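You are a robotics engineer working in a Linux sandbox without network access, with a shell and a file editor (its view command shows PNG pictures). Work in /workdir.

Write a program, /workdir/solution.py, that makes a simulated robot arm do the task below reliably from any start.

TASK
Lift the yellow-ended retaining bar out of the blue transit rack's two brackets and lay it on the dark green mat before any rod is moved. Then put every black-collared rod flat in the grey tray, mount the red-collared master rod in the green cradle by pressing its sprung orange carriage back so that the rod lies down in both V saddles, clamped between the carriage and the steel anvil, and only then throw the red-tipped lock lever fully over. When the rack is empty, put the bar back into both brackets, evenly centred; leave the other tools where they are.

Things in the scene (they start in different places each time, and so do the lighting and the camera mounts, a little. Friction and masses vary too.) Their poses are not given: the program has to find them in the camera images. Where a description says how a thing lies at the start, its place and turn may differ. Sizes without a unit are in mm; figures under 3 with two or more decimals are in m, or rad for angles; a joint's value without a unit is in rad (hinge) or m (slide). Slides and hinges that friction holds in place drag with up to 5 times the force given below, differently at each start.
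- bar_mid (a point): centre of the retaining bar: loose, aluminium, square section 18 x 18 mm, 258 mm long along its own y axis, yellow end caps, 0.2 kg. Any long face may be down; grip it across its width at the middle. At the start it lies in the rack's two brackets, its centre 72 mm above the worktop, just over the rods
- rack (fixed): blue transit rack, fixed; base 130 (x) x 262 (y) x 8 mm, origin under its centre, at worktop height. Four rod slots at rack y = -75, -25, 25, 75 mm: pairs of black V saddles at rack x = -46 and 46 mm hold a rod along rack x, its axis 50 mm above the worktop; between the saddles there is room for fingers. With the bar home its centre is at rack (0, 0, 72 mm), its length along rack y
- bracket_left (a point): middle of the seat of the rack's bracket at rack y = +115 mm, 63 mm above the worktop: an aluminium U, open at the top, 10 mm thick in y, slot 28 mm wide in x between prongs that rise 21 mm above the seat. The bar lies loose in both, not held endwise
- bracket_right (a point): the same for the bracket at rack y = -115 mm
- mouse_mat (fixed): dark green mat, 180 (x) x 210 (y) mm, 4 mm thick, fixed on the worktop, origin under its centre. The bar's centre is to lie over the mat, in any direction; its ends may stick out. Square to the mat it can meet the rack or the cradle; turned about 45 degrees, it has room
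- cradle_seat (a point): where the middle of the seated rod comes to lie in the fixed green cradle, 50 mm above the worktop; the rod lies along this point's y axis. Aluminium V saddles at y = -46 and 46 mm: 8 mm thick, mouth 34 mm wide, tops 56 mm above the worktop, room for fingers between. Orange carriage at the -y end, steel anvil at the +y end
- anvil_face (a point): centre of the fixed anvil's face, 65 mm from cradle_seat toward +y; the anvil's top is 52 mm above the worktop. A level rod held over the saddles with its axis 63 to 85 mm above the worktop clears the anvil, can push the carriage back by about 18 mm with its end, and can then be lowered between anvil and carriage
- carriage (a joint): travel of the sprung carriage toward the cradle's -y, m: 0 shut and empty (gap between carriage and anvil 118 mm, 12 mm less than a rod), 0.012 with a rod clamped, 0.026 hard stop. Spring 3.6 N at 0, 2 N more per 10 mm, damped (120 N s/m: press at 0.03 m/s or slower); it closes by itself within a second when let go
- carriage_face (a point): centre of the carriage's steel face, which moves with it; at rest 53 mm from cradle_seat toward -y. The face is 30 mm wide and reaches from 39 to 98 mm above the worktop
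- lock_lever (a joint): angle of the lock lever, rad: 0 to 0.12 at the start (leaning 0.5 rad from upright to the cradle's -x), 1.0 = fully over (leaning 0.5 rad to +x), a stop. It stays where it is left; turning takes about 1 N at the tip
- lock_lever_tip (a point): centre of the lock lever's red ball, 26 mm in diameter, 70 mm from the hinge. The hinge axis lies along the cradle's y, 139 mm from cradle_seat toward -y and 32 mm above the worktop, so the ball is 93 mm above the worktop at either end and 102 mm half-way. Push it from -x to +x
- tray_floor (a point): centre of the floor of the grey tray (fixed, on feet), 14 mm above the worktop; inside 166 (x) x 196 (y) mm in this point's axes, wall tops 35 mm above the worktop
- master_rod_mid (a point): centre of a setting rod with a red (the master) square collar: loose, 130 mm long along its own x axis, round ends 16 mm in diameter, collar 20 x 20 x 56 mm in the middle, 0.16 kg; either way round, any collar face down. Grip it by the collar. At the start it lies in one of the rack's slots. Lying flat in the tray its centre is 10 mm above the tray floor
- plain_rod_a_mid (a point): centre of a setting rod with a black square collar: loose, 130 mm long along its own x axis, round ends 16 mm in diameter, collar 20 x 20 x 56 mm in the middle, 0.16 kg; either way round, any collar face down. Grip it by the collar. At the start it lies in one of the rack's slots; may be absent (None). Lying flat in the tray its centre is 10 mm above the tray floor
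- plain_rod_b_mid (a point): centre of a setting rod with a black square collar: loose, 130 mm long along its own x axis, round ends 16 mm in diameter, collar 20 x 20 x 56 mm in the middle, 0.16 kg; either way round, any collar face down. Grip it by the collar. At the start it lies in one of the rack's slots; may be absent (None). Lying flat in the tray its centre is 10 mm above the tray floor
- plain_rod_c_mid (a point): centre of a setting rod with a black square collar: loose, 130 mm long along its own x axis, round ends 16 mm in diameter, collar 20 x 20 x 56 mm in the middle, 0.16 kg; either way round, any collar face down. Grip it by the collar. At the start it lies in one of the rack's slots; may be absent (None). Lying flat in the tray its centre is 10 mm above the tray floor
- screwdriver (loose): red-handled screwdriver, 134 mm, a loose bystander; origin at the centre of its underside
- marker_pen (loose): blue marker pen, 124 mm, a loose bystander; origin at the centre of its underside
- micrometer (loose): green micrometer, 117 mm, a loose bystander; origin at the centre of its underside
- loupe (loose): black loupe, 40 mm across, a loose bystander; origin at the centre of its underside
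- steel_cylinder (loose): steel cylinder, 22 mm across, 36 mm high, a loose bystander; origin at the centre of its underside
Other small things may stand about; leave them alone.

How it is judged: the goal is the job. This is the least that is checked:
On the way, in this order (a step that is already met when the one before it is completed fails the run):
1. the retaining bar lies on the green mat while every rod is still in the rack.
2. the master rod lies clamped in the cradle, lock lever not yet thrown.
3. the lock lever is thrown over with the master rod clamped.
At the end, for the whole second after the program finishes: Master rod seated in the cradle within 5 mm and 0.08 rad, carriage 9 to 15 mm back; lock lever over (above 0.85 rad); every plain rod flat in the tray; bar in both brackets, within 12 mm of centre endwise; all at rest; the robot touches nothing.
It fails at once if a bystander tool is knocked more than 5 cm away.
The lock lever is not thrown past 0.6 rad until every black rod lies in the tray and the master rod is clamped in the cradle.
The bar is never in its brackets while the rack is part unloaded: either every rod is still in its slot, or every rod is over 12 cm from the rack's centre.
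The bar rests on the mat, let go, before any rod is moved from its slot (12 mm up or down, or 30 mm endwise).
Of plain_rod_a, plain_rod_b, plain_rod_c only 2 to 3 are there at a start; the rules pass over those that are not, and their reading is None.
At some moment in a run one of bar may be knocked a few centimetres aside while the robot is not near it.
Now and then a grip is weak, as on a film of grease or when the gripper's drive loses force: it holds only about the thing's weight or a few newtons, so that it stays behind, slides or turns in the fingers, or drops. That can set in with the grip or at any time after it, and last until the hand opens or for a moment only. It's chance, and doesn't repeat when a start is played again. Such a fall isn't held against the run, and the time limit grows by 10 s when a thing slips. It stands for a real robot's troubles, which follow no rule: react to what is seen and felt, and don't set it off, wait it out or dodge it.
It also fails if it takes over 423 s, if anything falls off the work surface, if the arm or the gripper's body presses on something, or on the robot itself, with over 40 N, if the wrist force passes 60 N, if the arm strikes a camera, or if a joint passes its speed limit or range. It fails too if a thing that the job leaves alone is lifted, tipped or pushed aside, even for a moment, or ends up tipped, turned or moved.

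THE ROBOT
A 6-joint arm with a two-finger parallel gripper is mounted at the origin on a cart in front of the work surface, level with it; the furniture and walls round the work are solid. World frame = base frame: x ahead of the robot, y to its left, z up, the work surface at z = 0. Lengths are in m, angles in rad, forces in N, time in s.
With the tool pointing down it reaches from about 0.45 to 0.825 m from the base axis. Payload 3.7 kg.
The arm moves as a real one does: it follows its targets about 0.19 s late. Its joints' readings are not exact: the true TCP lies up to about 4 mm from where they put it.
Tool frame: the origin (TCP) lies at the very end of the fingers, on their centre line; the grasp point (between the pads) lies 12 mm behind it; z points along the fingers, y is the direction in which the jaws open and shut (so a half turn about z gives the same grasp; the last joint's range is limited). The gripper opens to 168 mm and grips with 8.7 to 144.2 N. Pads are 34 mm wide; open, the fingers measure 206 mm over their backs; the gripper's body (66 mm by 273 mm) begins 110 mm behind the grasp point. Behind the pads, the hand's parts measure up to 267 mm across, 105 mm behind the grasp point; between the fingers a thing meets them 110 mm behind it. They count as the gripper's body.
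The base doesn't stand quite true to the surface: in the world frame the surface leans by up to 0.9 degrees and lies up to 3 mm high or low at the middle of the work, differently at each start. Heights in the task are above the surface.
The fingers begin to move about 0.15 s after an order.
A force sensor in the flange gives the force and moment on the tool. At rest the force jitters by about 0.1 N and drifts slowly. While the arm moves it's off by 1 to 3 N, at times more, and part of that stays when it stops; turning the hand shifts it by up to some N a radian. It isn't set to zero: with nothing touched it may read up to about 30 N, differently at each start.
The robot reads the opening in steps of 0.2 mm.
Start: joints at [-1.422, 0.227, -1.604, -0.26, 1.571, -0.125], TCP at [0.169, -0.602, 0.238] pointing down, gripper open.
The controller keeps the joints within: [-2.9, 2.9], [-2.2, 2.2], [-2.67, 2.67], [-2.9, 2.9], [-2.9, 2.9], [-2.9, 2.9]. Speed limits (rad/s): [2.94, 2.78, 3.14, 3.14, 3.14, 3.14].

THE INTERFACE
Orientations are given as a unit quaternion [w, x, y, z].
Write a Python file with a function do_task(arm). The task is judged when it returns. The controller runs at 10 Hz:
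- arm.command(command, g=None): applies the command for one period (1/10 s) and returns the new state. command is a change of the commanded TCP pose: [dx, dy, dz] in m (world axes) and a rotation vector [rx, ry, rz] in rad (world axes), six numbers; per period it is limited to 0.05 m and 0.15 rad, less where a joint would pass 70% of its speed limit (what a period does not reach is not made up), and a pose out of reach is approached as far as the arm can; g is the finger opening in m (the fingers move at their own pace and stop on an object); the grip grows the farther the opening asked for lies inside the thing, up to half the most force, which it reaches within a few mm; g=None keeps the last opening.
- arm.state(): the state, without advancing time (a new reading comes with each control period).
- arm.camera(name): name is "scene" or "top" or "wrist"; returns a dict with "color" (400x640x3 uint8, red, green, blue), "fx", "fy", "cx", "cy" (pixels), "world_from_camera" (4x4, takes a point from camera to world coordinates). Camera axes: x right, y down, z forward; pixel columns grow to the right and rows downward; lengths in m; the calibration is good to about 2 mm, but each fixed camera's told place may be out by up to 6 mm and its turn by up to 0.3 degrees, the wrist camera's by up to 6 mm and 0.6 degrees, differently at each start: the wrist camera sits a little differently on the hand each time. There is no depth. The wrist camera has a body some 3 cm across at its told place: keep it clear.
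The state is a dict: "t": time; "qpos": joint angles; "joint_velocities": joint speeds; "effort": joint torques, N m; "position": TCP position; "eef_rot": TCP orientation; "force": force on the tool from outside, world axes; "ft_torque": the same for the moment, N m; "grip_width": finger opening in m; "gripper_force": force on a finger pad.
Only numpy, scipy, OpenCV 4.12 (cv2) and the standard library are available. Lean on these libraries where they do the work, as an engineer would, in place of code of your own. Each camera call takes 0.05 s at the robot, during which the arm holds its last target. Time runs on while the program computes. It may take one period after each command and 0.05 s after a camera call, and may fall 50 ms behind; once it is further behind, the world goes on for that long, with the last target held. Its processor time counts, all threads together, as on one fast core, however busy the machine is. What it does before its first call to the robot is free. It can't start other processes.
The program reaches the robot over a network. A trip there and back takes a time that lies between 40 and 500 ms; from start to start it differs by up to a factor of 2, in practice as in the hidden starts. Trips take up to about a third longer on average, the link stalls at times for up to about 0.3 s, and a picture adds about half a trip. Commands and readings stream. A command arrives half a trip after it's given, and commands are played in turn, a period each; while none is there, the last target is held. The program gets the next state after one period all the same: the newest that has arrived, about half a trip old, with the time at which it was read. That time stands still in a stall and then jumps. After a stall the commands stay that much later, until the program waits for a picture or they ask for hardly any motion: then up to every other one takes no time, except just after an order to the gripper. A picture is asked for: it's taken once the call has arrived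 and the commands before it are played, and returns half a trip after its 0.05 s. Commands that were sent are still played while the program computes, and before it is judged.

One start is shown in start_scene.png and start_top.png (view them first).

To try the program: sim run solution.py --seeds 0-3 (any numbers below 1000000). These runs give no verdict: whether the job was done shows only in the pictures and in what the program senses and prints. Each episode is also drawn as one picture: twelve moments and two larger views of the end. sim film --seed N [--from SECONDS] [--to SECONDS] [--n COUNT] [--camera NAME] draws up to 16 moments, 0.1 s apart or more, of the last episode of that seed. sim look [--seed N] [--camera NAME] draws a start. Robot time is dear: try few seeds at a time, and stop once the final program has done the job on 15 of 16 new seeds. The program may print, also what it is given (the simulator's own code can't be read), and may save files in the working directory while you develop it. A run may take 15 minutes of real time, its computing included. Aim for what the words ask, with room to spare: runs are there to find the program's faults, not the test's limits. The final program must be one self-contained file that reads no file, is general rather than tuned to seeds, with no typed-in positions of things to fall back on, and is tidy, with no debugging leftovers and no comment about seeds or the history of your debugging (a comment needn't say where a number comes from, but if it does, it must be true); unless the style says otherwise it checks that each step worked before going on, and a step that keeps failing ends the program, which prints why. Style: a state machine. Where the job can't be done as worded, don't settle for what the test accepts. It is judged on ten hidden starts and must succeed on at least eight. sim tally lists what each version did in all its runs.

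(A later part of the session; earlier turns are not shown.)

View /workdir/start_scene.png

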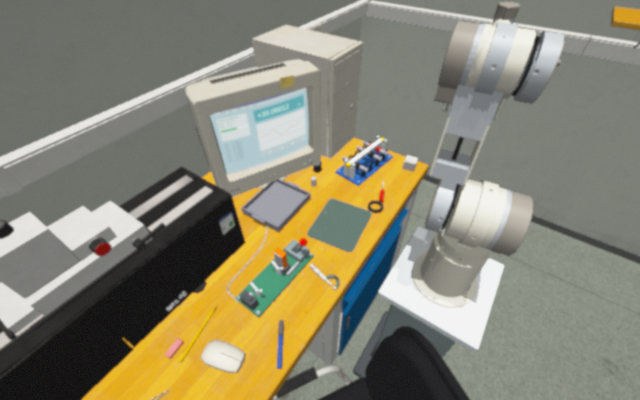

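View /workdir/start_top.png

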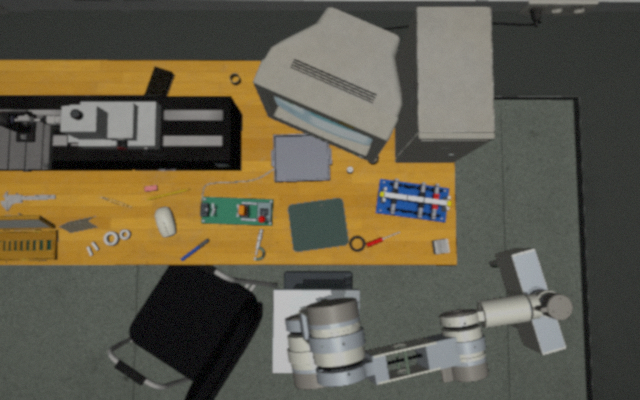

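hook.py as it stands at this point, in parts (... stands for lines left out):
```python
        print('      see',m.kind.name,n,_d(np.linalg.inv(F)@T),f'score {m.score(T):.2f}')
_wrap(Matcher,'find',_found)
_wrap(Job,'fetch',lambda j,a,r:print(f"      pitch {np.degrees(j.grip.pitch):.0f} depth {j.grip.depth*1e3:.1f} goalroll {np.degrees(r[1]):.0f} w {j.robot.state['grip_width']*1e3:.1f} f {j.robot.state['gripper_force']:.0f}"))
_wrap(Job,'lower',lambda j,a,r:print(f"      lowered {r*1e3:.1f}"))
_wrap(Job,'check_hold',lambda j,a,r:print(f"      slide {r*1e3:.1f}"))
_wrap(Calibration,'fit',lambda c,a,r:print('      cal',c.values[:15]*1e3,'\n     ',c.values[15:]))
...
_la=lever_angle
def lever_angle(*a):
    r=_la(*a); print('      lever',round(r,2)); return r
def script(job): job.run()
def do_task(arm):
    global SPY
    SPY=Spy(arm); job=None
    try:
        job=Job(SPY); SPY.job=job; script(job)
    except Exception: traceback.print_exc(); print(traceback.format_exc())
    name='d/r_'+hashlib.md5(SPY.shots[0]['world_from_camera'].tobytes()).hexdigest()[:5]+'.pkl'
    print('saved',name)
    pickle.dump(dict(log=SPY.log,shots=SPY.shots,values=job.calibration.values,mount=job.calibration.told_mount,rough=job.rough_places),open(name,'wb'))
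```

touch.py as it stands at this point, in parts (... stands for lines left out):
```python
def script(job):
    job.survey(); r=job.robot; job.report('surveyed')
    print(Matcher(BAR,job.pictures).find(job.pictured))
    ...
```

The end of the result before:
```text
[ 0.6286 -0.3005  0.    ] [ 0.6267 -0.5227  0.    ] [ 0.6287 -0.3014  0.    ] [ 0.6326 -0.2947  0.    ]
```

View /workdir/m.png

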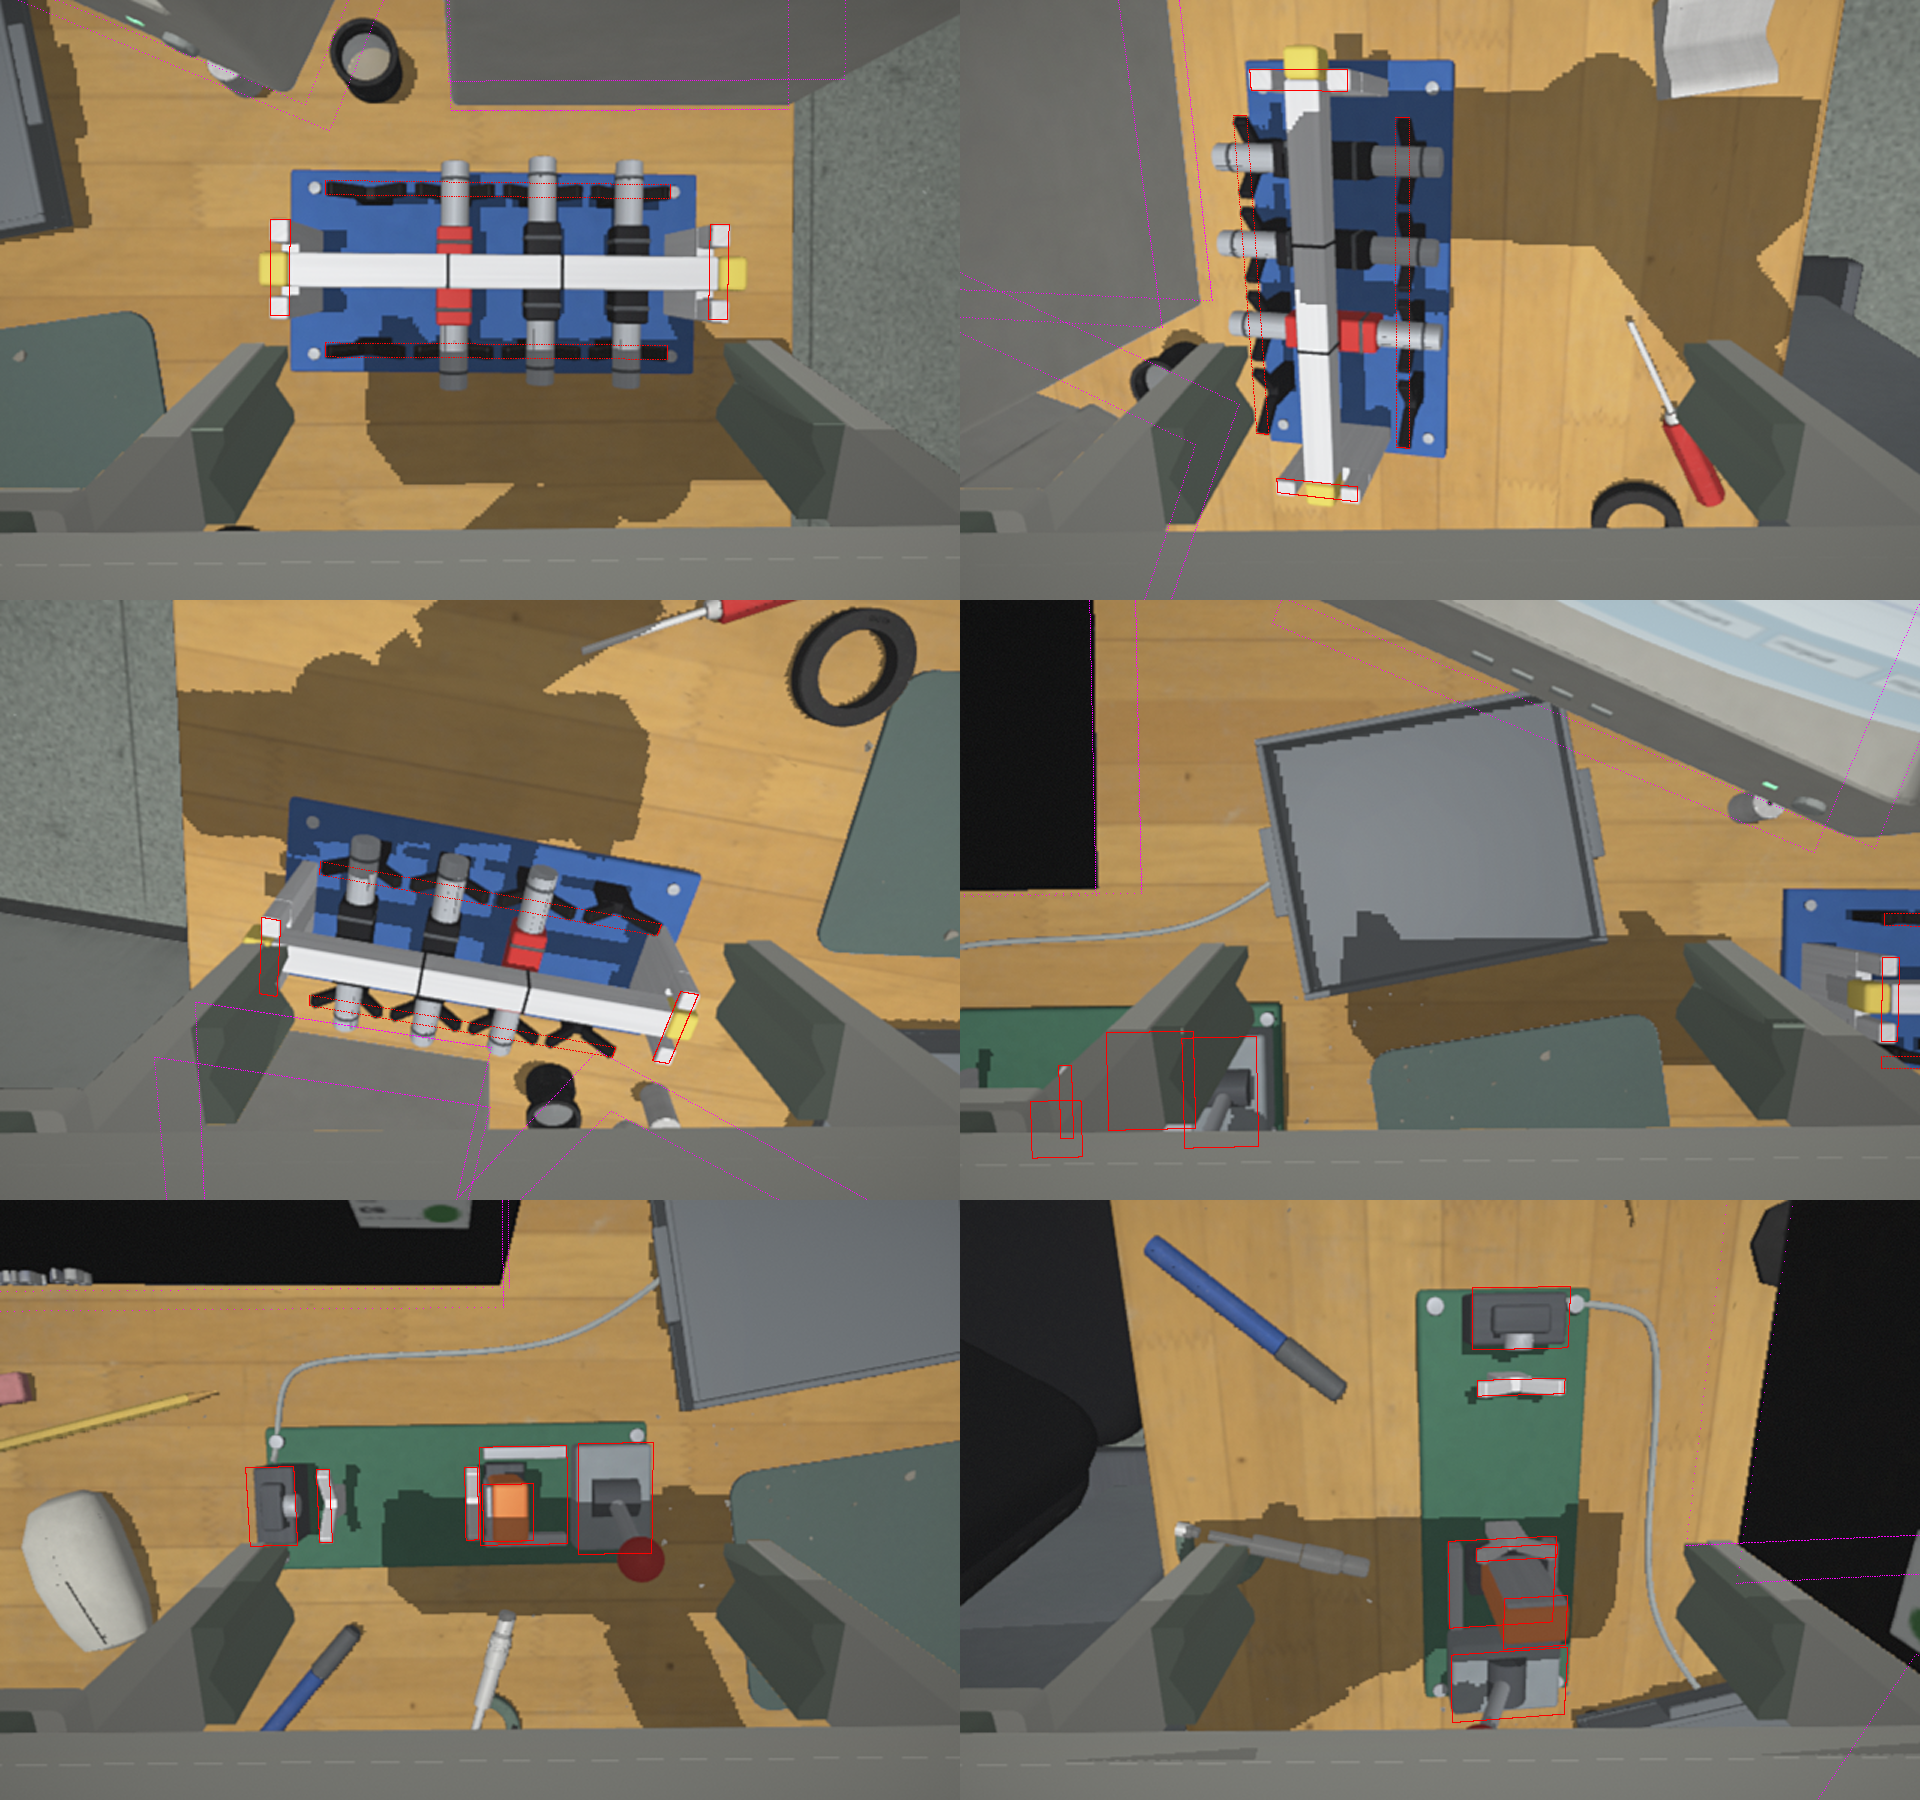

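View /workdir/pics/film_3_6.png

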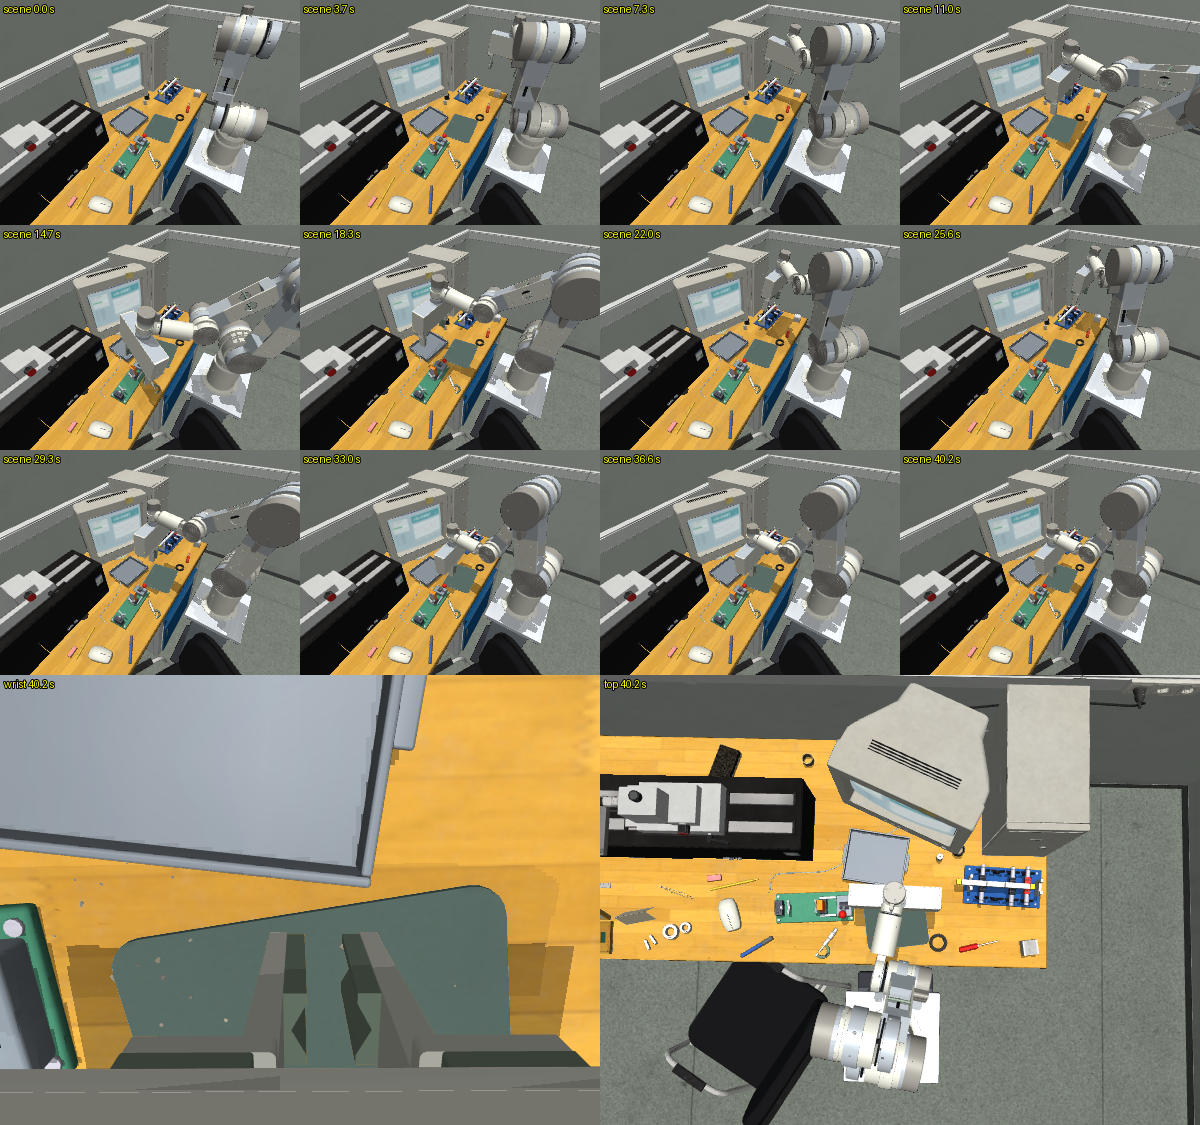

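```bash
cd /workdir; python3 - <<'E'
s=open('solution.py').read()
head=s[:s.index('# ---------------------------------------------------------------- motion')]
a=head.index('# Speeds, forces'); b=head.index('class Fault')
head=head[:a]+'''# Speeds, forces and margins. The arm is very stiff, so the fingers are kept off everything
# fixed, and a thing is set down in a light grip, in which it slides before the force gets high.
TRAVEL_SPEED, LIFT_SPEED, PUSH_SPEED, CREEP_SPEED = 0.30, 0.10, 0.02, 0.004
BUMP_FORCE, TOUCH_FORCE = 18.0, 7.0
LIGHT_SQUEEZE, FIRM_SQUEEZE = 0.0008, 0.003
JAW_PLAY = 0.013
BODY_MARGIN, FINGER_MARGIN = 0.007, 0.0025
HOVER_HEIGHT, LOOK_HEIGHT = 0.135, 0.15
MAX_TRIES = 5

# The fixtures, each in its own frame. An outline is (half x, half y, bottom, top).
OUTLINES = {
    "rack": (0.065, 0.131, 0.0, 0.008),
    "mat": (0.090, 0.105, 0.0, 0.004),
    "tray": (0.088, 0.103, 0.009, 0.035),
    "cradle": (0.050, 0.132, 0.0, 0.008),
}
SEAT_FROM_PLATE_CENTRE = 0.036
ROD_AXIS_HEIGHT, BAR_HOME_HEIGHT = 0.050, 0.072
MAT_TOP, TRAY_FLOOR, TRAY_HALF_INSIDE = 0.004, 0.014, np.array([0.083, 0.098])
PRESS_HEIGHT, PRESS_START, PRESS_END = 0.075, 0.018, -0.006
LEVER_HINGE, LEVER_LENGTH, LEVER_LEAN = np.array([0.0, -0.139, 0.032]), 0.070, 0.5
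BALL_RADIUS = 0.013

# Their solid parts, as upright boxes: (x, y, half x, half y, top).
SOLIDS = {
    "rack": [(0, 0, 0.065, 0.131, 0.008),
             *[(side * 0.046, 0, 0.004, 0.098, 0.058) for side in (-1, 1)],
             *[(0, side * 0.115, 0.025, 0.005, 0.084) for side in (-1, 1)]],
    "mat": [(0, 0, 0.090, 0.105, MAT_TOP)],
    "tray": [(0, 0, 0.088, 0.103, TRAY_FLOOR),
             *[(side * 0.0855, 0, 0.003, 0.103, 0.035) for side in (-1, 1)],
             *[(0, side * 0.1005, 0.088, 0.003, 0.035) for side in (-1, 1)],
             *[(0, side * 0.107, 0.03, 0.007, 0.035) for side in (-1, 1)]],
    "cradle": [(0, -SEAT_FROM_PLATE_CENTRE, 0.050, 0.132, 0.011),
               *[(0, side * 0.046, 0.023, 0.004, 0.058) for side in (-1, 1)],
               (0, 0.080, 0.025, 0.015, 0.052),     # anvil
               (0, -0.072, 0.016, 0.019, 0.099),    # carriage
               (0, -0.082, 0.034, 0.030, 0.020),    # its rails
               (0, -0.139, 0.036, 0.024, 0.045)],   # lever housing
}
LEVER_SWEEP = (0, -0.139, 0.047, 0.013, 0.115)

# The worktop, and keep-out zones for the cell's permanent furniture, as upright boxes:
# (x, y, yaw, half x, half y, top).
CELL = [
    (0.5, 0.0, 0.0, 1.0, 1.0, 0.0),               # worktop
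    (0.847, -0.412, 0.0, 0.222, 0.113, 0.45),     # computer tower
    (0.878, -0.101, -0.404, 0.200, 0.213, 0.49),  # monitor
    (0.696, 0.768, 0.0, 0.110, 0.500, 0.40),      # measuring machine
]


'''+head[b:]
head=head.replace('''def distance_to_boxes(points, boxes):''','''def placed_boxes(frame, boxes):
    return [(*transform(frame, (x, y, 0))[:2], heading(frame), *size) for x, y, *size in boxes]


def boxes_over(kind, thing):
    """Upright boxes covering a loose thing."""
    boxes = []
    for offset, half_length, half_width in (kind.coloured_part, kind.steel_part):
        for along in {-offset, offset}:
            x, y, z = transform(thing, (along, 0, 0))
            boxes.append((x, y, heading(thing), half_length, half_width,
                          z + half_width + half_length * abs(thing[2, 0])))
    return boxes


def distance_to_boxes(points, boxes):''')
tail='''# ---------------------------------------------------------------- motion

class Robot:
    """Moves the hand along smooth, checked paths, watching the wrist force and the grip."""
    BODY = np.array(list(itertools.product(
        (-BODY_HALF_DEPTH, 0, BODY_HALF_DEPTH), np.linspace(-BODY_HALF_SPAN, BODY_HALF_SPAN, 15),
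        (-BODY_START, -BODY_END))))
    FINGER = np.array(list(itertools.product(
        np.linspace(-FINGER_HALF_WIDTH, FINGER_HALF_WIDTH, 5), np.linspace(0, FINGER_THICKNESS, 3),
        (0, -0.02, -0.05, -0.08))))

    def __init__(self, arm, calibration):
        self.arm, self.calibration = arm, calibration
        self.state = arm.state()
        self.sent = tool_pose(self.state["qpos"])
        self.forces = [np.array(self.state["force"])]
        self.opening = FULLY_OPEN
        self.grip = None
        self.obstacles = np.array(CELL)

    @property
    def target(self):
        return self.calibration.true_pose(joints_for(self.sent))

    @property
    def pose(self):
        return self.calibration.true_pose(self.state["qpos"])

    def body_clearance(self, pose):
        lens = (pose @ self.calibration.mount)[None, :3, 3]
        return min(distance_to_boxes(transform(pose, self.BODY), self.obstacles),
                   distance_to_boxes(lens, self.obstacles) - CAMERA_RADIUS)

    def finger_points(self, *openings):
        return np.vstack([(self.FINGER + [0, opening / 2, 0]) * [1, side, 1]
                          for opening in openings for side in (-1, 1)])

    def can_take(self, *poses):
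        return all(reachable(pose) and self.body_clearance(pose) > BODY_MARGIN for pose in poses)

    def step(self, pose=None):
        told = self.sent if pose is None else self.calibration.told_pose(pose)
        rotation = Rotation.from_matrix(told[:3, :3] @ self.sent[:3, :3].T).as_rotvec()
        self.state = self.arm.command(np.r_[(told - self.sent)[:3, 3], rotation], self.opening)
        self.sent = told
        self.forces.append(np.array(self.state["force"]))

    def check_grip(self):
        if self.grip and self.state["grip_width"] < self.grip.kind.width - 0.002:
            kind, self.grip = self.grip.kind, None
            raise Fault(f"the {kind.name} slipped out of the fingers")

    def wait(self, periods):
        for _ in range(periods):
            self.step()

    def settle(self):
        """Waits for the arm to reach its target, or to stand still short of it."""
        for _ in range(15):
            self.step()
            gap = np.linalg.norm((tool_pose(self.state["qpos"]) - self.sent)[:3, 3])
            if gap < 0.0007 and np.abs(self.state["joint_velocities"]).max() < 0.015:
                break
        self.check_grip()

    def resync(self):
        """Takes the pose of the free, resting arm as the one that was last commanded."""
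        self.wait(15)
        self.sent = tool_pose(self.state["qpos"])

    def follow(self, curve, speed, stop=None):
        """Runs along curve(0..1). Returns False, backed off to where it was, if stop() fires."""
        poses = [curve(u) for u in np.linspace(0, 1, 21)]
        length = 20 * np.linalg.norm(np.diff([p[:3, 3] for p in poses], axis=0), axis=1).max()
        swing = 20 * np.abs(np.diff([joints_for(pose) for pose in poses], axis=0)).max()
        duration = max(length / speed, swing / JOINT_SPEED)
        eased = speed > PUSH_SPEED
        if eased:
            duration = max(1.5 * duration, 2.6 * np.sqrt(length))
        count = int(duration / PERIOD) + 1
        for u in np.arange(1, count + 1) / count:
            self.step(curve(u * u * (3 - 2 * u) if eased else u))
            self.check_grip()
            if stop and stop():
                self.retract()
                return False
            if np.linalg.norm(self.forces[-1] - np.median(self.forces[-12:], axis=0)) > BUMP_FORCE:
                self.retract()
                raise Fault("the hand ran into something")
        return True

    def retract(self):
        """Takes the target straight back to where the arm was last read to be."""
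        start, end = path_coordinates(self.target), path_coordinates(self.pose)
        count = int(np.linalg.norm((end - start) / [0.015, 0.015, 0.015, 0.08, 0.08, 0.08])) + 1
        for coordinates in np.linspace(start, end, count + 1)[1:]:
            self.step(path_pose(coordinates))
        self.wait(7)

    def line(self, goal, speed=LIFT_SPEED, stop=None):
        start, end = path_coordinates(self.target), path_coordinates(goal)
        return self.follow(lambda u: path_pose(start + u * (end - start)), speed, stop)

    def rise(self, height=HOVER_HEIGHT):
        if self.target[2, 3] < height:
            self.line(raised(self.target, height))

    def travel(self, goal):
        """Goes to the goal along the least bowed curve that stays in reach and clear."""
        points = self.finger_points(self.opening, self.state["grip_width"])
        if self.grip:
            points = np.vstack([points, self.grip.underside()])

        def clearance(pose):
            return min(self.body_clearance(pose),
                       distance_to_boxes(transform(pose, points), self.obstacles))

        start, end = path_coordinates(self.target), path_coordinates(goal)
        least = min(clearance(self.target), clearance(goal), BODY_MARGIN) - 0.002
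        bulge = 0.05 * min(np.linalg.norm(end - start), 0.3)
        fractions = np.linspace(0, 1, 25)[1:-1]
        bows = (0, 0.03, -0.03, 0.06, -0.06, 0.1, 0.15, 0.2)
        for first, second, lift in sorted(itertools.product(bows, bows, (0, 0.05)),
                                          key=np.linalg.norm):
            def curve(u):
                bow = [-first * (1 - u) - second * u, 0, lift, 0, 0, 0]
                return path_pose(start + u * (end - start) + 3 * u * (1 - u) * np.array(bow))

            if all(reachable(curve(u)) and clearance(curve(u)) > least + bulge * np.sin(np.pi * u)
                   for u in fractions):
                self.follow(curve, TRAVEL_SPEED)
                return
        raise Fault("there is no clear way to the next pose")

    def feel(self, goal, speed, force=TOUCH_FORCE):
        """Moves straight to the goal, or until something resists. Returns whether it did."""
        way = (goal - self.target)[:3, 3]
        way /= np.linalg.norm(way) + 1e-9
        before = np.mean(self.forces[-2:], axis=0)

        def resisted():
            return (before - self.forces[-1]) @ way > force

        if not self.line(goal, speed, resisted):
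            return True
        for _ in range(9):
            self.step()
            if resisted():
                self.retract()
                return True
            if np.linalg.norm((self.pose - goal)[:3, 3]) < 0.0003:
                break
        self.check_grip()
        return False

    def set_fingers(self, opening):
        self.opening = opening
        for _ in range(25):
            self.step()
            if abs(self.state["grip_width"] - opening) < 0.001:
                return

    def close_lightly(self, width):
        """Closes on a thing, never asking for much less than the opening just read."""
        widths = []
        while len(widths) < 100 and self.state["grip_width"] > width - 0.002:
            widths.append(self.state["grip_width"])
            if len(widths) > 9 and np.ptp(widths[-9:]) < 0.0003:
                return
            touching = self.state["gripper_force"] > 1.0
            self.opening = widths[-1] - LIGHT_SQUEEZE * (1 if touching else 2)
            self.step()

    def squeeze(self, amount):
        self.opening = self.state["grip_width"] - amount

    def picture(self):
        self.settle()
        picture = Picture(self.arm.camera("wrist"))
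        picture.joints = joints_for(picture.pose @ np.linalg.inv(self.calibration.told_mount))
        self.calibration.place(picture)
        return picture

    def view(self, point, yaw=0.0, offset=(0.0, 0.0), height=LOOK_HEIGHT):
        """Takes a wrist picture of a point, with the hand open and leaning as it has to."""
        for pull, lean in itertools.product((0, 0.03, -0.03, 0.06, -0.06, 0.1),
                                            np.radians([10, 15, 5, 0, 20, -5, -10, -15])):
            pose = turn("y", -lean) @ turn("z", yaw) @ DOWN
            camera = pose @ self.calibration.mount
            sight = camera[:3, :3] @ [0, -0.06, 1]
            aim = camera[:3, 3] + sight * (point[2] - height - camera[2, 3]) / sight[2]
            pose = shift(*(point[:2] - aim[:2] + offset - [pull, 0]), height) @ pose
            if reachable(pose) and self.body_clearance(pose) > 2 * BODY_MARGIN:
                self.opening = FULLY_OPEN
                self.travel(pose)
                self.set_fingers(FULLY_OPEN)
                return self.picture()
        raise Fault("there is no room to look at the work")

    def stereo(self, point, height=LOOK_HEIGHT):
        side = 1 if self.target[1, 3] > point[1] else -1
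        return [self.view(point, 0.0, np.array([0.01, 0.04]) * sign, height)
                for sign in (side, -side)]


# ---------------------------------------------------------------- grips

@dataclass(frozen=True)
class Grip:
    """How a thing sits in the fingers.

    The hand is pitched about the jaws' axis, the TCP reaches depth past the thing's axis,
    and the thing's middle lies slide ahead of the fingers.
    """
    kind: Kind
    pitch: float
    slide: float = 0.0
    depth: float = 0.0

    def hand(self, thing, roll=0.0):
        """The hand's pose for the thing at this pose, rolled about the thing's axis."""
        return (thing @ turn("x", roll) @ shift(x=-self.slide) @ turn("y", self.pitch) @ DOWN
                @ shift(z=self.depth))

    def thing(self, hand):
        return hand @ np.linalg.inv(self.hand(np.eye(4)))

    def underside(self):
        return axis_points(self.kind, self.thing(np.eye(4)) @ shift(z=-self.kind.width / 2), 27)


class GripPlanner:
    """Chooses upright, deep grips that leave the hand clear where a thing is taken and laid."""
    ROLLS = np.radians(sorted(range(-30, 31, 2), key=abs))
    PITCHES = np.radians([0, -6, 6, -10, 10, -14, 14, -18, 18, -24, 24])
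    SLIDES = (0.0, -0.009, 0.009)
    DEPTHS = np.arange(0.010, -0.0031, -0.001)

    def __init__(self, robot, kind, loose_boxes, carry_height):
        self.robot, self.kind, self.carry_height = robot, kind, carry_height
        self.boxes = np.array([*robot.obstacles, *loose_boxes])
        self.fingers = robot.finger_points(kind.width + JAW_PLAY, kind.width)

    def fingers_clear(self, hand):
        return distance_to_boxes(transform(hand, self.fingers), self.boxes) > FINGER_MARGIN - 1e-4

    def stance(self, grip, poses, depths):
        """The least roll and the greatest depth that suit a thing at all these poses, or None."""
        route = [raised(poses[0], self.carry_height), *poses]
        for roll in self.ROLLS:
            if not self.robot.can_take(*(grip.hand(pose, roll) for pose in route)):
                continue
            for depth in depths:
                hands = [replace(grip, depth=depth).hand(pose, roll) for pose in route]
                if all(map(self.fingers_clear, hands[::-1])) and self.robot.can_take(*hands):
                    return roll, depth
            if not self.fingers_clear(hands[-1]):
                break
        return None

    def placings(self, grip, goals, depths):
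        """For the cheapest goals that work: (cost, the thing's poses, roll, depth)."""
        placings = []
        for cost, poses in goals:
            if placings and cost > min(placing[0] for placing in placings):
                break
            for way_round in (np.eye(4), END_FOR_END):
                route = [pose @ way_round for pose in poses]
                if stance := self.stance(grip, route, depths):
                    placings.append((cost + 2 * abs(stance[0]), route, *stance))
        return placings

    def transfer(self, thing, goals):
        """The grip, the hand's pose to take the thing, and the goal's poses and roll.

        goals holds (cost, poses the thing passes through), cheapest first.
        """
        best, lowest = None, np.inf
        present_yaw = path_coordinates(self.robot.target)[3]
        for slide, pitch in itertools.product(self.SLIDES, self.PITCHES):
            grip, grip_cost = Grip(self.kind, pitch, slide), abs(pitch) + 40 * abs(slide)
            if not goals or grip_cost + goals[0][0] >= lowest:
                continue
            picks = [(start, *stance) for start in (thing, thing @ END_FOR_END)
                     if (stance := self.stance(grip, [start], self.DEPTHS))]
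            placings = self.placings(grip, goals, self.DEPTHS) if picks else []
            for (start, roll, depth), placing in itertools.product(picks, placings):
                cost, route, goal_roll, goal_depth = placing
                chosen = replace(grip, depth=min(depth, goal_depth))
                hand = chosen.hand(start, roll)
                yaws = [present_yaw, path_coordinates(hand)[3],
                        path_coordinates(chosen.hand(route[0], goal_roll))[3]]
                cost += (grip_cost + 2 * abs(roll) + 0.03 * np.abs(np.diff(yaws)).sum()
                         + 30 * max(0.004 - chosen.depth, 0))
                if cost < lowest:
                    best, lowest = (chosen, hand, route, goal_roll), cost
        if best is None:
            raise Fault(f"the hand has no room to move the {self.kind.name} from where it lies")
        return best


# ---------------------------------------------------------------- the job

class State(Enum):
    SURVEY = auto()
    CHECK_BAR_ON_MAT = auto()
    LAY_BAR_ON_MAT = auto()
    CHECK_PLAIN_RODS = auto()
    STOW_PLAIN_ROD = auto()
    CHECK_MASTER = auto()
    MOUNT_MASTER = auto()
    CHECK_LEVER = auto()
    THROW_LEVER = auto()
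    CHECK_BAR_HOME = auto()
    RETURN_BAR = auto()
    RECOVER = auto()
    DONE = auto()
    FAILED = auto()


class Job:
    """Each CHECK state looks, then passes on to the next step or to the action that is due.

    An action leads back to its CHECK state, directly or, after a Fault, through RECOVER.
    """

    def __init__(self, arm):
        self.top = Picture(arm.camera("top"))
        told_mount = (np.linalg.inv(tool_pose(arm.state()["qpos"]))
                      @ arm.camera("wrist")["world_from_camera"])
        self.rough_places = spot_fixtures(self.top)
        self.calibration = Calibration(told_mount, self.rough_places)
        self.robot = Robot(arm, self.calibration)
        self.rack = self.mat = self.tray = self.cradle = None
        self.pictures, self.pictured = [], None
        self.last_seen = {}
        self.kind = self.thing = None
        self.plain_count, self.stowed = 0, []
        self.step, self.trouble = State.SURVEY, ""

    def run(self):
        state, tries = State.SURVEY, Counter()
        while state not in (State.DONE, State.FAILED):
            if state.name.startswith("CHECK"):
                self.step = state
            else:
                attempt = state, self.step, len(self.stowed)
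                tries[attempt] += 1
                if tries[attempt] > MAX_TRIES:
                    self.report(f"giving up, {self.step.name} keeps failing: {self.trouble}")
                    state = State.FAILED
                    continue
            self.report(state.name)
            try:
                state = getattr(self, state.name.lower())()
            except Fault as fault:
                self.trouble = str(fault)
                self.report(self.trouble)
                state = State.RECOVER
        self.report(state.name)

    def report(self, text):
        print(f"{self.robot.state['t']:6.1f} s  {text}")

    # Where things belong.

    def bar_home(self):
        return self.rack @ lying(0, 0, BAR_HOME_HEIGHT, np.pi / 2)

    def seat(self, along=0.0, height=ROD_AXIS_HEIGHT):
        return self.cradle @ lying(0, along, height, np.pi / 2)

    def rack_slots(self):
        return [self.rack @ shift(0, y, ROD_AXIS_HEIGHT) for y in (0.075, 0.025, -0.025, -0.075)]

    def is_stowed(self, rod):
        ends = transform(np.linalg.inv(self.tray), axis_points(PLAIN, rod))
        return (np.all(np.abs(ends[:, :2]) < TRAY_HALF_INSIDE + 0.002) and abs(rod[2, 0]) < 0.12
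                and abs(rod[2, 3] - TRAY_FLOOR - PLAIN.width / 2) < 0.005)

    def mat_spots(self):
        """Goals for the bar near the mat's middle, cheaper the more room they leave."""
        plan = Plan(self.mat[:3, 3], 0.25)
        on_mat = transform(np.linalg.inv(self.mat), plan.points())
        inset = np.min(OUTLINES["mat"][:2] - np.abs(on_mat[..., :2]), axis=-1)
        overhead = Plan(self.rough_places["mat"], 0.25)
        colours = overhead.view(self.top, self.top.rgb, 0.0)
        like_mat = np.abs(colours - np.median(colours[inset > 0.02], axis=0)).max(axis=-1) < 60
        free = ((overhead.view(self.top, self.top.maps["wood"], 0.0) > 0.5)
                | (np.abs(inset) < 0.009) | ((inset > 0) & like_mat))
        room = cv2.distanceTransform(free.astype(np.uint8), cv2.DIST_L2, 5) * plan.STEP
        spots = []
        for x, y, yaw in itertools.product((0.01, 0.03), (-0.02, 0, 0.02), range(0, 180, 10)):
            bar = shift(x, y) @ lying(*self.mat[:2, 3], MAT_TOP + BAR.width / 2, np.radians(yaw))
            gap = sample(room, plan.cells(axis_points(BAR, bar, 25))[None]).min()
            if gap > 0.018:
                spots.append((15 * max(0.05 - gap, 0) + np.hypot(x, y), [bar]))
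        return sorted(spots, key=lambda spot: spot[0])[:16]

    def tray_spots(self):
        """Goals for a rod in the tray, packed towards the robot's left and clear of the others."""
        others = [point for rod in self.stowed for point in axis_points(PLAIN, rod, 27)]
        outline = list(itertools.product((-0.065, 0.065), (-0.008, 0.008), [0]))
        spots = []
        for x, y, yaw in itertools.product((-0.008, 0.008), np.linspace(-0.058, 0.058, 30),
                                           np.radians([0, -10, 10, -20, 20])):
            local = lying(x, y, TRAY_FLOOR + PLAIN.width / 2, yaw)
            rod = self.tray @ local
            along, across, _ = np.abs(transform(np.linalg.inv(rod), np.reshape(others, (-1, 3)))).T
            if (np.all(np.abs(transform(local, outline)[:, :2]) < TRAY_HALF_INSIDE - 0.006)
                    and np.all((along > 0.08) | (across > 0.026))
                    and np.all((along > 0.03) | (across > 0.047))):
                spots.append((1 + 2 * abs(yaw) + 2 * rod[0, 3] - 5 * rod[1, 3], [rod]))
        return sorted(spots, key=lambda spot: spot[0])[:24]

    # Looking.

    def look(self, kind, point):
        """The things of a kind near a point; fresh pictures of that point are used again."""
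        point = np.r_[point[:2], 0.04]
        if self.pictured is None or np.linalg.norm(self.pictured - point) > 0.04:
            self.pictures = self.robot.stereo(point, LOOK_HEIGHT + (0.04 if kind is BAR else 0))
            self.pictured = point
        return Matcher(kind, self.pictures).find(point)

    def search(self, kind, wanted=lambda thing: True):
        """Looks for a thing where it was last, and then all over the work, nearest first."""
        rack, mat, tray, cradle = (f[:3, 3] for f in (self.rack, self.mat, self.tray, self.cradle))
        stations = [rack, mat, tray, cradle, (rack + mat) / 2, (rack + tray) / 2, (mat + cradle) / 2]
        first = self.last_seen[kind]
        for point in [first] + sorted(stations, key=lambda s: np.linalg.norm(s - first)):
            for thing in filter(wanted, self.look(kind, point)):
                self.last_seen[kind] = thing[:3, 3]
                return thing
        raise Fault(f"the {kind.name} is nowhere to be seen")

    def check_hold(self):
        """Looks at the thing in the hand. Returns how far it has slid since the last look."""
        picture, grip = self.robot.picture(), self.robot.grip
        matcher = Matcher(grip.kind, [picture])
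        thing = grip.thing(self.calibration.true_pose(picture.joints))
        slides = np.arange(-0.015, 0.0151, 0.0005)
        scores = [matcher.score(thing @ shift(x=slide)) for slide in slides]
        slide = slides[np.argmax(scores)]
        if max(scores) < 0.5 or abs(grip.slide + slide) > 0.012:
            raise Fault(f"the {grip.kind.name} has moved in the fingers")
        self.robot.grip = replace(grip, slide=grip.slide + slide)
        return slide

    # Handling.

    def at_rest(self, kind, thing):
        """A measured pose, corrected for what the thing is seen to rest on."""
        if kind is BAR and lies_at(thing, self.bar_home(), 0.015, 0.007, 0.05):
            return lying(*thing[:2, 3], BAR_HOME_HEIGHT, heading(thing))
        for slot in self.rack_slots():
            if kind is not BAR and lies_at(thing, slot, 0.02, 0.007, 0.08):
                return slot @ shift(x=(np.linalg.inv(slot) @ thing)[0, 3])
        height = thing[2, 3] - distance_to_boxes(thing[None, :3, 3], self.robot.obstacles)
        if abs(thing[2, 3] - height - kind.width / 2) < 0.004 and abs(thing[2, 0]) < 0.06:
            return lying(*thing[:2, 3], height + kind.width / 2, heading(thing))
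        return thing

    def loose_boxes(self, kind, thing):
        """Boxes over the other loose things that the fingers could meet."""
        others = [(PLAIN, rod) for rod in self.stowed]
        racked = any(lies_at(thing, slot, 0.02, 0.001, 0.01) for slot in self.rack_slots())
        if racked or self.step is State.CHECK_BAR_ON_MAT:
            others += [(PLAIN, slot) for slot in self.rack_slots()]
        elif kind is not BAR:
            others += [(other, pose) for other in (BAR, PLAIN, MASTER)
                       for pose in Matcher(other, self.pictures).find(thing[:3, 3])]
        return [box for other, pose in others for box in boxes_over(other, pose)
                if other.length != kind.length or not lies_at(thing, pose, 0.02, 0.01, 0.2)]

    def fetch(self, kind, goals, carry_height):
        """Takes self.thing and brings it over the best goal. Returns that goal's poses and roll."""
        robot, self.kind = self.robot, kind
        thing = self.at_rest(kind, self.thing)
        carry_height = max(carry_height, thing[2, 3] + 0.03)
        planner = GripPlanner(robot, kind, self.loose_boxes(kind, thing), carry_height)
        grip, hand, route, roll = planner.transfer(thing, goals)
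        self.pictured = None
        robot.opening = kind.width + JAW_PLAY
        robot.travel(raised(hand, HOVER_HEIGHT))
        robot.set_fingers(robot.opening)
        robot.settle()
        robot.line(shift(z=kind.width + 0.005) @ hand)
        if robot.feel(hand, PUSH_SPEED):
            raise Fault(f"the fingers cannot get down beside the {kind.name}")
        robot.close_lightly(kind.width)
        if not -0.0015 < robot.state["grip_width"] - kind.width < 0.009:
            raise Fault(f"the fingers did not close on the {kind.name}")
        robot.grip = grip
        robot.line(shift(z=0.008) @ hand, PUSH_SPEED)
        robot.opening = kind.width - FIRM_SQUEEZE
        robot.line(shift(z=carry_height - thing[2, 3]) @ hand)
        robot.travel(grip.hand(raised(route[0], carry_height), roll))
        robot.settle()
        return route, roll

    def lower(self, goal, roll, slow_from=0.015):
        """Lowers the held thing in a light grip until it rests at the goal or meets something."""
        robot = self.robot
        corner = robot.grip.kind.width / 2 * (abs(np.sin(roll)) + np.cos(roll) - 1)
        hand = shift(z=corner + 0.0005) @ robot.grip.hand(goal, roll)
        robot.squeeze(LIGHT_SQUEEZE)
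        if not robot.feel(shift(z=slow_from) @ hand, LIFT_SPEED * 0.6):
            robot.feel(hand, PUSH_SPEED / 2)

    def let_go(self):
        robot = self.robot
        self.last_seen[self.kind] = robot.pose[:3, 3]
        robot.grip = None
        robot.set_fingers(self.kind.width + JAW_PLAY)
        robot.wait(2)
        robot.rise()

    # The states.

    def survey(self):
        robot, fixtures = self.robot, self.calibration.fixtures
        rack, mat, tray, cradle = (fixtures[name][:3, 3] for name in OUTLINES)
        pictures = [robot.view(rack, -np.pi / 2, (-0.03, 0), 0.17)]
        robot.resync()
        pictures += [robot.view(mat, 0.0, (0.03, 0), 0.2),
                     robot.view(cradle, np.pi / 2, (-0.03, 0), 0.17),
                     robot.view(cradle), robot.view(tray, 0.0, (0, 0), 0.19)]
        self.pictured = np.r_[rack[:2], 0.04]
        self.pictures = robot.stereo(self.pictured, LOOK_HEIGHT + 0.02)
        self.calibration.fit(pictures + self.pictures)
        self.rack, self.mat, self.tray, plate = (self.calibration.fixtures[n] for n in OUTLINES)
        self.cradle = plate @ shift(y=SEAT_FROM_PLATE_CENTRE)
        solids = [box for name in SOLIDS for box in placed_boxes(getattr(self, name), SOLIDS[name])]
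        robot.obstacles = np.array(CELL + solids + placed_boxes(self.cradle, [LEVER_SWEEP]))
        self.last_seen = dict.fromkeys((BAR, PLAIN, MASTER), self.rack[:3, 3])
        return State.CHECK_BAR_ON_MAT

    def check_bar_on_mat(self):
        self.thing = self.search(BAR)
        local = np.linalg.inv(self.mat) @ self.thing
        if (np.all(np.abs(local[:2, 3]) < np.array(OUTLINES["mat"][:2]) - 0.03)
                and axis_points(BAR, local)[:, 2].max() < MAT_TOP + BAR.width / 2 + 0.007):
            return State.CHECK_PLAIN_RODS
        self.trouble = "the bar does not lie on the mat"
        return State.LAY_BAR_ON_MAT

    def lay_bar_on_mat(self):
        (goal,), roll = self.fetch(BAR, self.mat_spots(), 0.115)
        self.lower(goal, roll)
        self.let_go()
        return State.CHECK_BAR_ON_MAT

    def check_plain_rods(self):
        astray = []
        if self.plain_count:
            rods = self.look(PLAIN, self.tray[:3, 3])
            self.stowed = [rod for rod in rods if self.is_stowed(rod)]
            astray = [rod for rod in rods if not self.is_stowed(rod)]
        if not astray:
            astray = [rod for rod in self.look(PLAIN, self.rack[:3, 3]) if not self.is_stowed(rod)]
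        self.plain_count = int(np.clip(len(self.stowed) + len(astray), max(self.plain_count, 2), 3))
        if not astray and len(self.stowed) >= self.plain_count:
            return State.CHECK_MASTER
        self.thing = (max(astray, key=lambda rod: rod[2, 3] + 0.1 * rod[1, 3]) if astray
                      else self.search(PLAIN, lambda rod: not self.is_stowed(rod)))
        self.trouble = "a black rod does not lie flat in the tray"
        return State.STOW_PLAIN_ROD

    def stow_plain_rod(self):
        (goal,), roll = self.fetch(PLAIN, self.tray_spots(), 0.112)
        self.lower(goal, roll)
        self.let_go()
        return State.CHECK_PLAIN_RODS

    def check_master(self):
        self.thing = self.search(MASTER)
        if lies_at(self.thing, self.seat(), 0.0035, 0.004, 0.06):
            return State.CHECK_LEVER
        self.trouble = "the master rod is not seated in the cradle"
        return State.MOUNT_MASTER

    def mount_master(self):
        robot = self.robot
        route = [self.seat(PRESS_START, PRESS_HEIGHT), self.seat(PRESS_END, PRESS_HEIGHT),
                 self.seat(PRESS_END), self.seat(-0.001)]
        (ready, pressed, down, clamped), roll = self.fetch(MASTER, [(0, route)], 0.14)
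        self.check_hold()
        if robot.feel(robot.grip.hand(ready, roll), LIFT_SPEED / 2):
            raise Fault("the master rod met something over the cradle")
        for _ in range(2):
            robot.feel(robot.grip.hand(pressed, roll), PUSH_SPEED * 0.75, 16.0)
            if abs(self.check_hold()) < 0.0025:
                break
        else:
            robot.line(robot.grip.hand(ready, roll), PUSH_SPEED)
            raise Fault("the master rod slides in the fingers when it presses the carriage")
        robot.feel(shift(z=0.004) @ robot.grip.hand(down, roll), PUSH_SPEED / 2, 14.0)
        robot.squeeze(LIGHT_SQUEEZE)
        robot.wait(5)
        robot.feel(shift(z=-0.002) @ robot.grip.hand(down, roll), CREEP_SPEED)
        robot.feel(shift(*(clamped - down)[:3, 3]) @ robot.target, 2 * CREEP_SPEED)
        self.let_go()
        return State.CHECK_MASTER

    def check_lever(self):
        self.thing = self.search(MASTER)
        if not lies_at(self.thing, self.seat(), 0.0045, 0.005, 0.075):
            return State.CHECK_MASTER
        if lever_angle(self.pictures, self.cradle) > 0.93:
            return State.CHECK_BAR_HOME
        self.trouble = "the lever is not fully over"
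        return State.THROW_LEVER

    def throw_lever(self):
        """Pushes the ball over with the side of the closed fingers, and feels for the stop."""
        robot, forward = self.robot, self.cradle[:3, 0]
        behind = BALL_RADIUS + PAD_HALF_WIDTH
        start = transform(self.cradle, ball_centre(0.0)) - (behind + 0.008) * forward
        end = transform(self.cradle, ball_centre(1.0)) - behind * forward
        for lean in GripPlanner.PITCHES:
            hand = turn("z", heading(self.cradle)) @ turn("y", lean) @ DOWN @ shift(z=0.007)
            first, last = shift(*start) @ hand, shift(*end) @ hand
            if robot.can_take(raised(first, HOVER_HEIGHT), first, last, raised(last, HOVER_HEIGHT)):
                break
        else:
            raise Fault("the hand cannot reach the lever")
        self.pictured = None
        robot.opening = 0.0005
        robot.travel(raised(first, HOVER_HEIGHT))
        robot.set_fingers(robot.opening)
        robot.settle()
        if robot.feel(first, LIFT_SPEED / 2):
            raise Fault("the fingers cannot get down beside the lever")
        if not robot.feel(shift(*(-0.004 * forward)) @ last, PUSH_SPEED, 12.0):
            robot.feel(shift(*(0.002 * forward)) @ last, CREEP_SPEED / 4, 4.0)
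        robot.line(shift(*(-0.008 * forward)) @ robot.target)
        robot.rise()
        return State.CHECK_LEVER

    def check_bar_home(self):
        self.thing = self.search(BAR)
        if lies_at(self.thing, self.bar_home(), 0.006, 0.007, 0.05):
            return State.DONE
        self.trouble = "the bar does not lie centred in both brackets"
        return State.RETURN_BAR

    def return_bar(self):
        (home,), roll = self.fetch(BAR, [(0, [self.bar_home()])], 0.125)
        self.check_hold()
        self.robot.line(self.robot.grip.hand(raised(home, 0.125), roll))
        self.lower(home, roll, slow_from=0.028)
        self.let_go()
        return State.CHECK_BAR_HOME

    def recover(self):
        """Frees the hand. A thing still in it is laid down, to be gripped afresh."""
        robot = self.robot
        self.pictured = None
        if robot.grip:
            self.set_down()
        elif self.kind and robot.opening < self.kind.width + JAW_PLAY:
            self.let_go()
        robot.rise()
        return self.step

    def set_down(self):
        robot = self.robot
        spots = {BAR: self.mat_spots, PLAIN: self.tray_spots,
                 MASTER: lambda: [(0, [slot]) for slot in self.rack_slots()]}[self.kind]()
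        stowed = [box for rod in self.stowed for box in boxes_over(PLAIN, rod)]
        placings = GripPlanner(robot, self.kind, stowed, LOOK_HEIGHT).placings(
            robot.grip, [(cost, [shift(z=0.003) @ spot]) for cost, (spot,) in spots],
            [robot.grip.depth])
        if not placings:
            raise Fault(f"there is nowhere to lay the {self.kind.name} down")
        _, (goal,), roll, _ = min(placings, key=lambda placing: placing[0])
        robot.rise(LOOK_HEIGHT)
        robot.travel(robot.grip.hand(raised(goal, LOOK_HEIGHT), roll))
        robot.settle()
        self.lower(goal, roll, slow_from=0.025)
        self.let_go()


def do_task(arm):
    Job(arm).run()
'''
head=head.replace('''def heading(pose):''','''def raised(pose, height):
    return shift(z=max(height - pose[2, 3], 0)) @ pose


def heading(pose):''')
head=head.replace('''    def cells(self, points):''','''    def points(self):
        x, y = np.meshgrid(*(self.corner[:, None] + np.arange(self.size) * self.STEP))
        return np.dstack([x, y, np.zeros_like(x)])

    def cells(self, points):''')
open('solution.py','w').write(head+tail)
h=open('hook.py').read()
h=h.replace("j.grip.","j.robot.grip.").replace('''_wrap(Job,'lower',lambda j,a,r:print(f"      lowered {r*1e3:.1f}"))''','''_wrap(Job,'lower',lambda j,a,r:print(f"      lowered to {(j.robot.pose-j.robot.grip.hand(a[0],a[1]))[2,3]*1e3:.1f} f {j.robot.state['gripper_force']:.0f}"))
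_wrap(GripPlanner,'transfer',lambda p,a,r:print(f"      plan: hand yaw {np.degrees(path_coordinates(r[1])[3]):.0f} tilt {np.degrees(np.arccos(-r[1][2,2])):.0f} slide {r[0].slide} goal {_d(r[2][-1])}"))
_wrap(Robot,'close_lightly',lambda r,a,_:print(f"      closed w {r.state['grip_width']*1e3:.1f} f {r.state['gripper_force']:.0f}"))''')
a=h.index('def script');
h=h[:a]+'''def script(job): job.run()
def _save():
    job=SPY.job
    name='d/r_'+hashlib.md5(SPY.shots[0]['world_from_camera'].tobytes()).hexdigest()[:5]
    for i,s in enumerate(SPY.shots):
        if not s.get('saved'): pickle.dump(s,open(f'{name}_{i:03d}.pic','wb')); s['saved']=1
    pickle.dump(dict(log=SPY.log,n=len(SPY.shots),values=job.calibration.values,mount=job.calibration.told_mount,rough=job.rough_places),open(name+'.pkl','wb'))
    return name
_rep=Job.report
def _report(self,t): _rep(self,t); _save()
Job.report=_report
def do_task(arm):
    global SPY
    SPY=Spy(arm)
    try:
        job=Job(SPY); SPY.job=job; print(_save()); script(job)
    except Exception: print(traceback.format_exc())
    finally: _save()
'''
open('hook.py','w').write(h)
E
cat > touch.py <<'E'
def script(job):
    job.survey(); r=job.robot; job.step=State.CHECK_BAR_ON_MAT; job.check_bar_on_mat()
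    (goal,),roll=job.fetch(BAR,job.mat_spots(),.115); job.report('fetched')
    for g in (15,16,16.5,17,17.3,17.6,17.8,15):
        r.opening=g/1000; r.wait(9); print(g,r.state['grip_width'],r.state['gripper_force'])
    job.check_hold(); job.lower(goal,roll); job.let_go(); job.report('down'); print(job.check_bar_on_mat())
E
cat solution.py hook.py touch.py > dev.py; sim run dev.py --seeds 0
```

```text
seed 0: ran (52.45 s, 5.62 s of it while the program computed)
  peaks (forces smoothed over 0.04 s; joint_speed as a share of its limit): {'wrist_N': 4.14, 'joint_speed': 0.44}
  printed:
    d/r_21dbf
          cal [  1.8876   8.5058   5.3514  -3.1161  -3.6558   0.4064  -1.845    4.7021   1.2248  -0.2922   4.2958  -8.9455   1.1109  -2.4102 330.9042] 
          [ 0.5166 -0.3245 -0.0189  0.3924 -0.0065  0.1349  0.6178  0.0614  0.1761  0.4553  0.3038  0.0085]
          see bar rack (-1.1,-1.4,71.5) yaw -90.0 pitch 0.3 score 1.30
          plan: hand yaw 89 tilt 16 slide 0.0 goal (422.4,-6.5,13.0) yaw 80.0 pitch 0.0
          closed w 20.4 f 23
          pitch 0 depth 2.0 goalroll 4 w 19.6 f 67
      43.1 s  fetched
    15 0.019594 67.06131470494256
    16 0.019594 67.06128650393111
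    16.5 0.019594 67.06184403795305
    17 0.019594 67.0609986807267
    17.3 0.019594 67.06200921656091
    17.6 0.019594 67.06118403213623
    17.8 0.019594 67.06138793693754
    15 0.019594 67.06255743452857
    Traceback (most recent call last):
      File "/workdir/dev.py", line 1299, in do_task
        job=Job(SPY); SPY.job=job; print(_save()); script(job)
                                                   ~~~~~~^^^^^
      File "/workdir/dev.py", line 1307, in script
        job.check_hold(); job.lower(goal,roll); job.let_go(); job.report('down'); print(job.check_bar_on_mat())
        ~~~~~~~~~~~~~~^^
      File "/workdir/dev.py", line 1261, in g
        try: r=f(self,*a,**k)
               ~^^^^^^^^^^^^^
      File "/workdir/dev.py", line 1001, in check_hold
        raise Fault(f"the {grip.kind.name} has moved in the fingers")
    program.Fault: the bar has moved in the fingers
seed 0 drawn, picture: /workdir/pics/film_4_0.png
1 run
```

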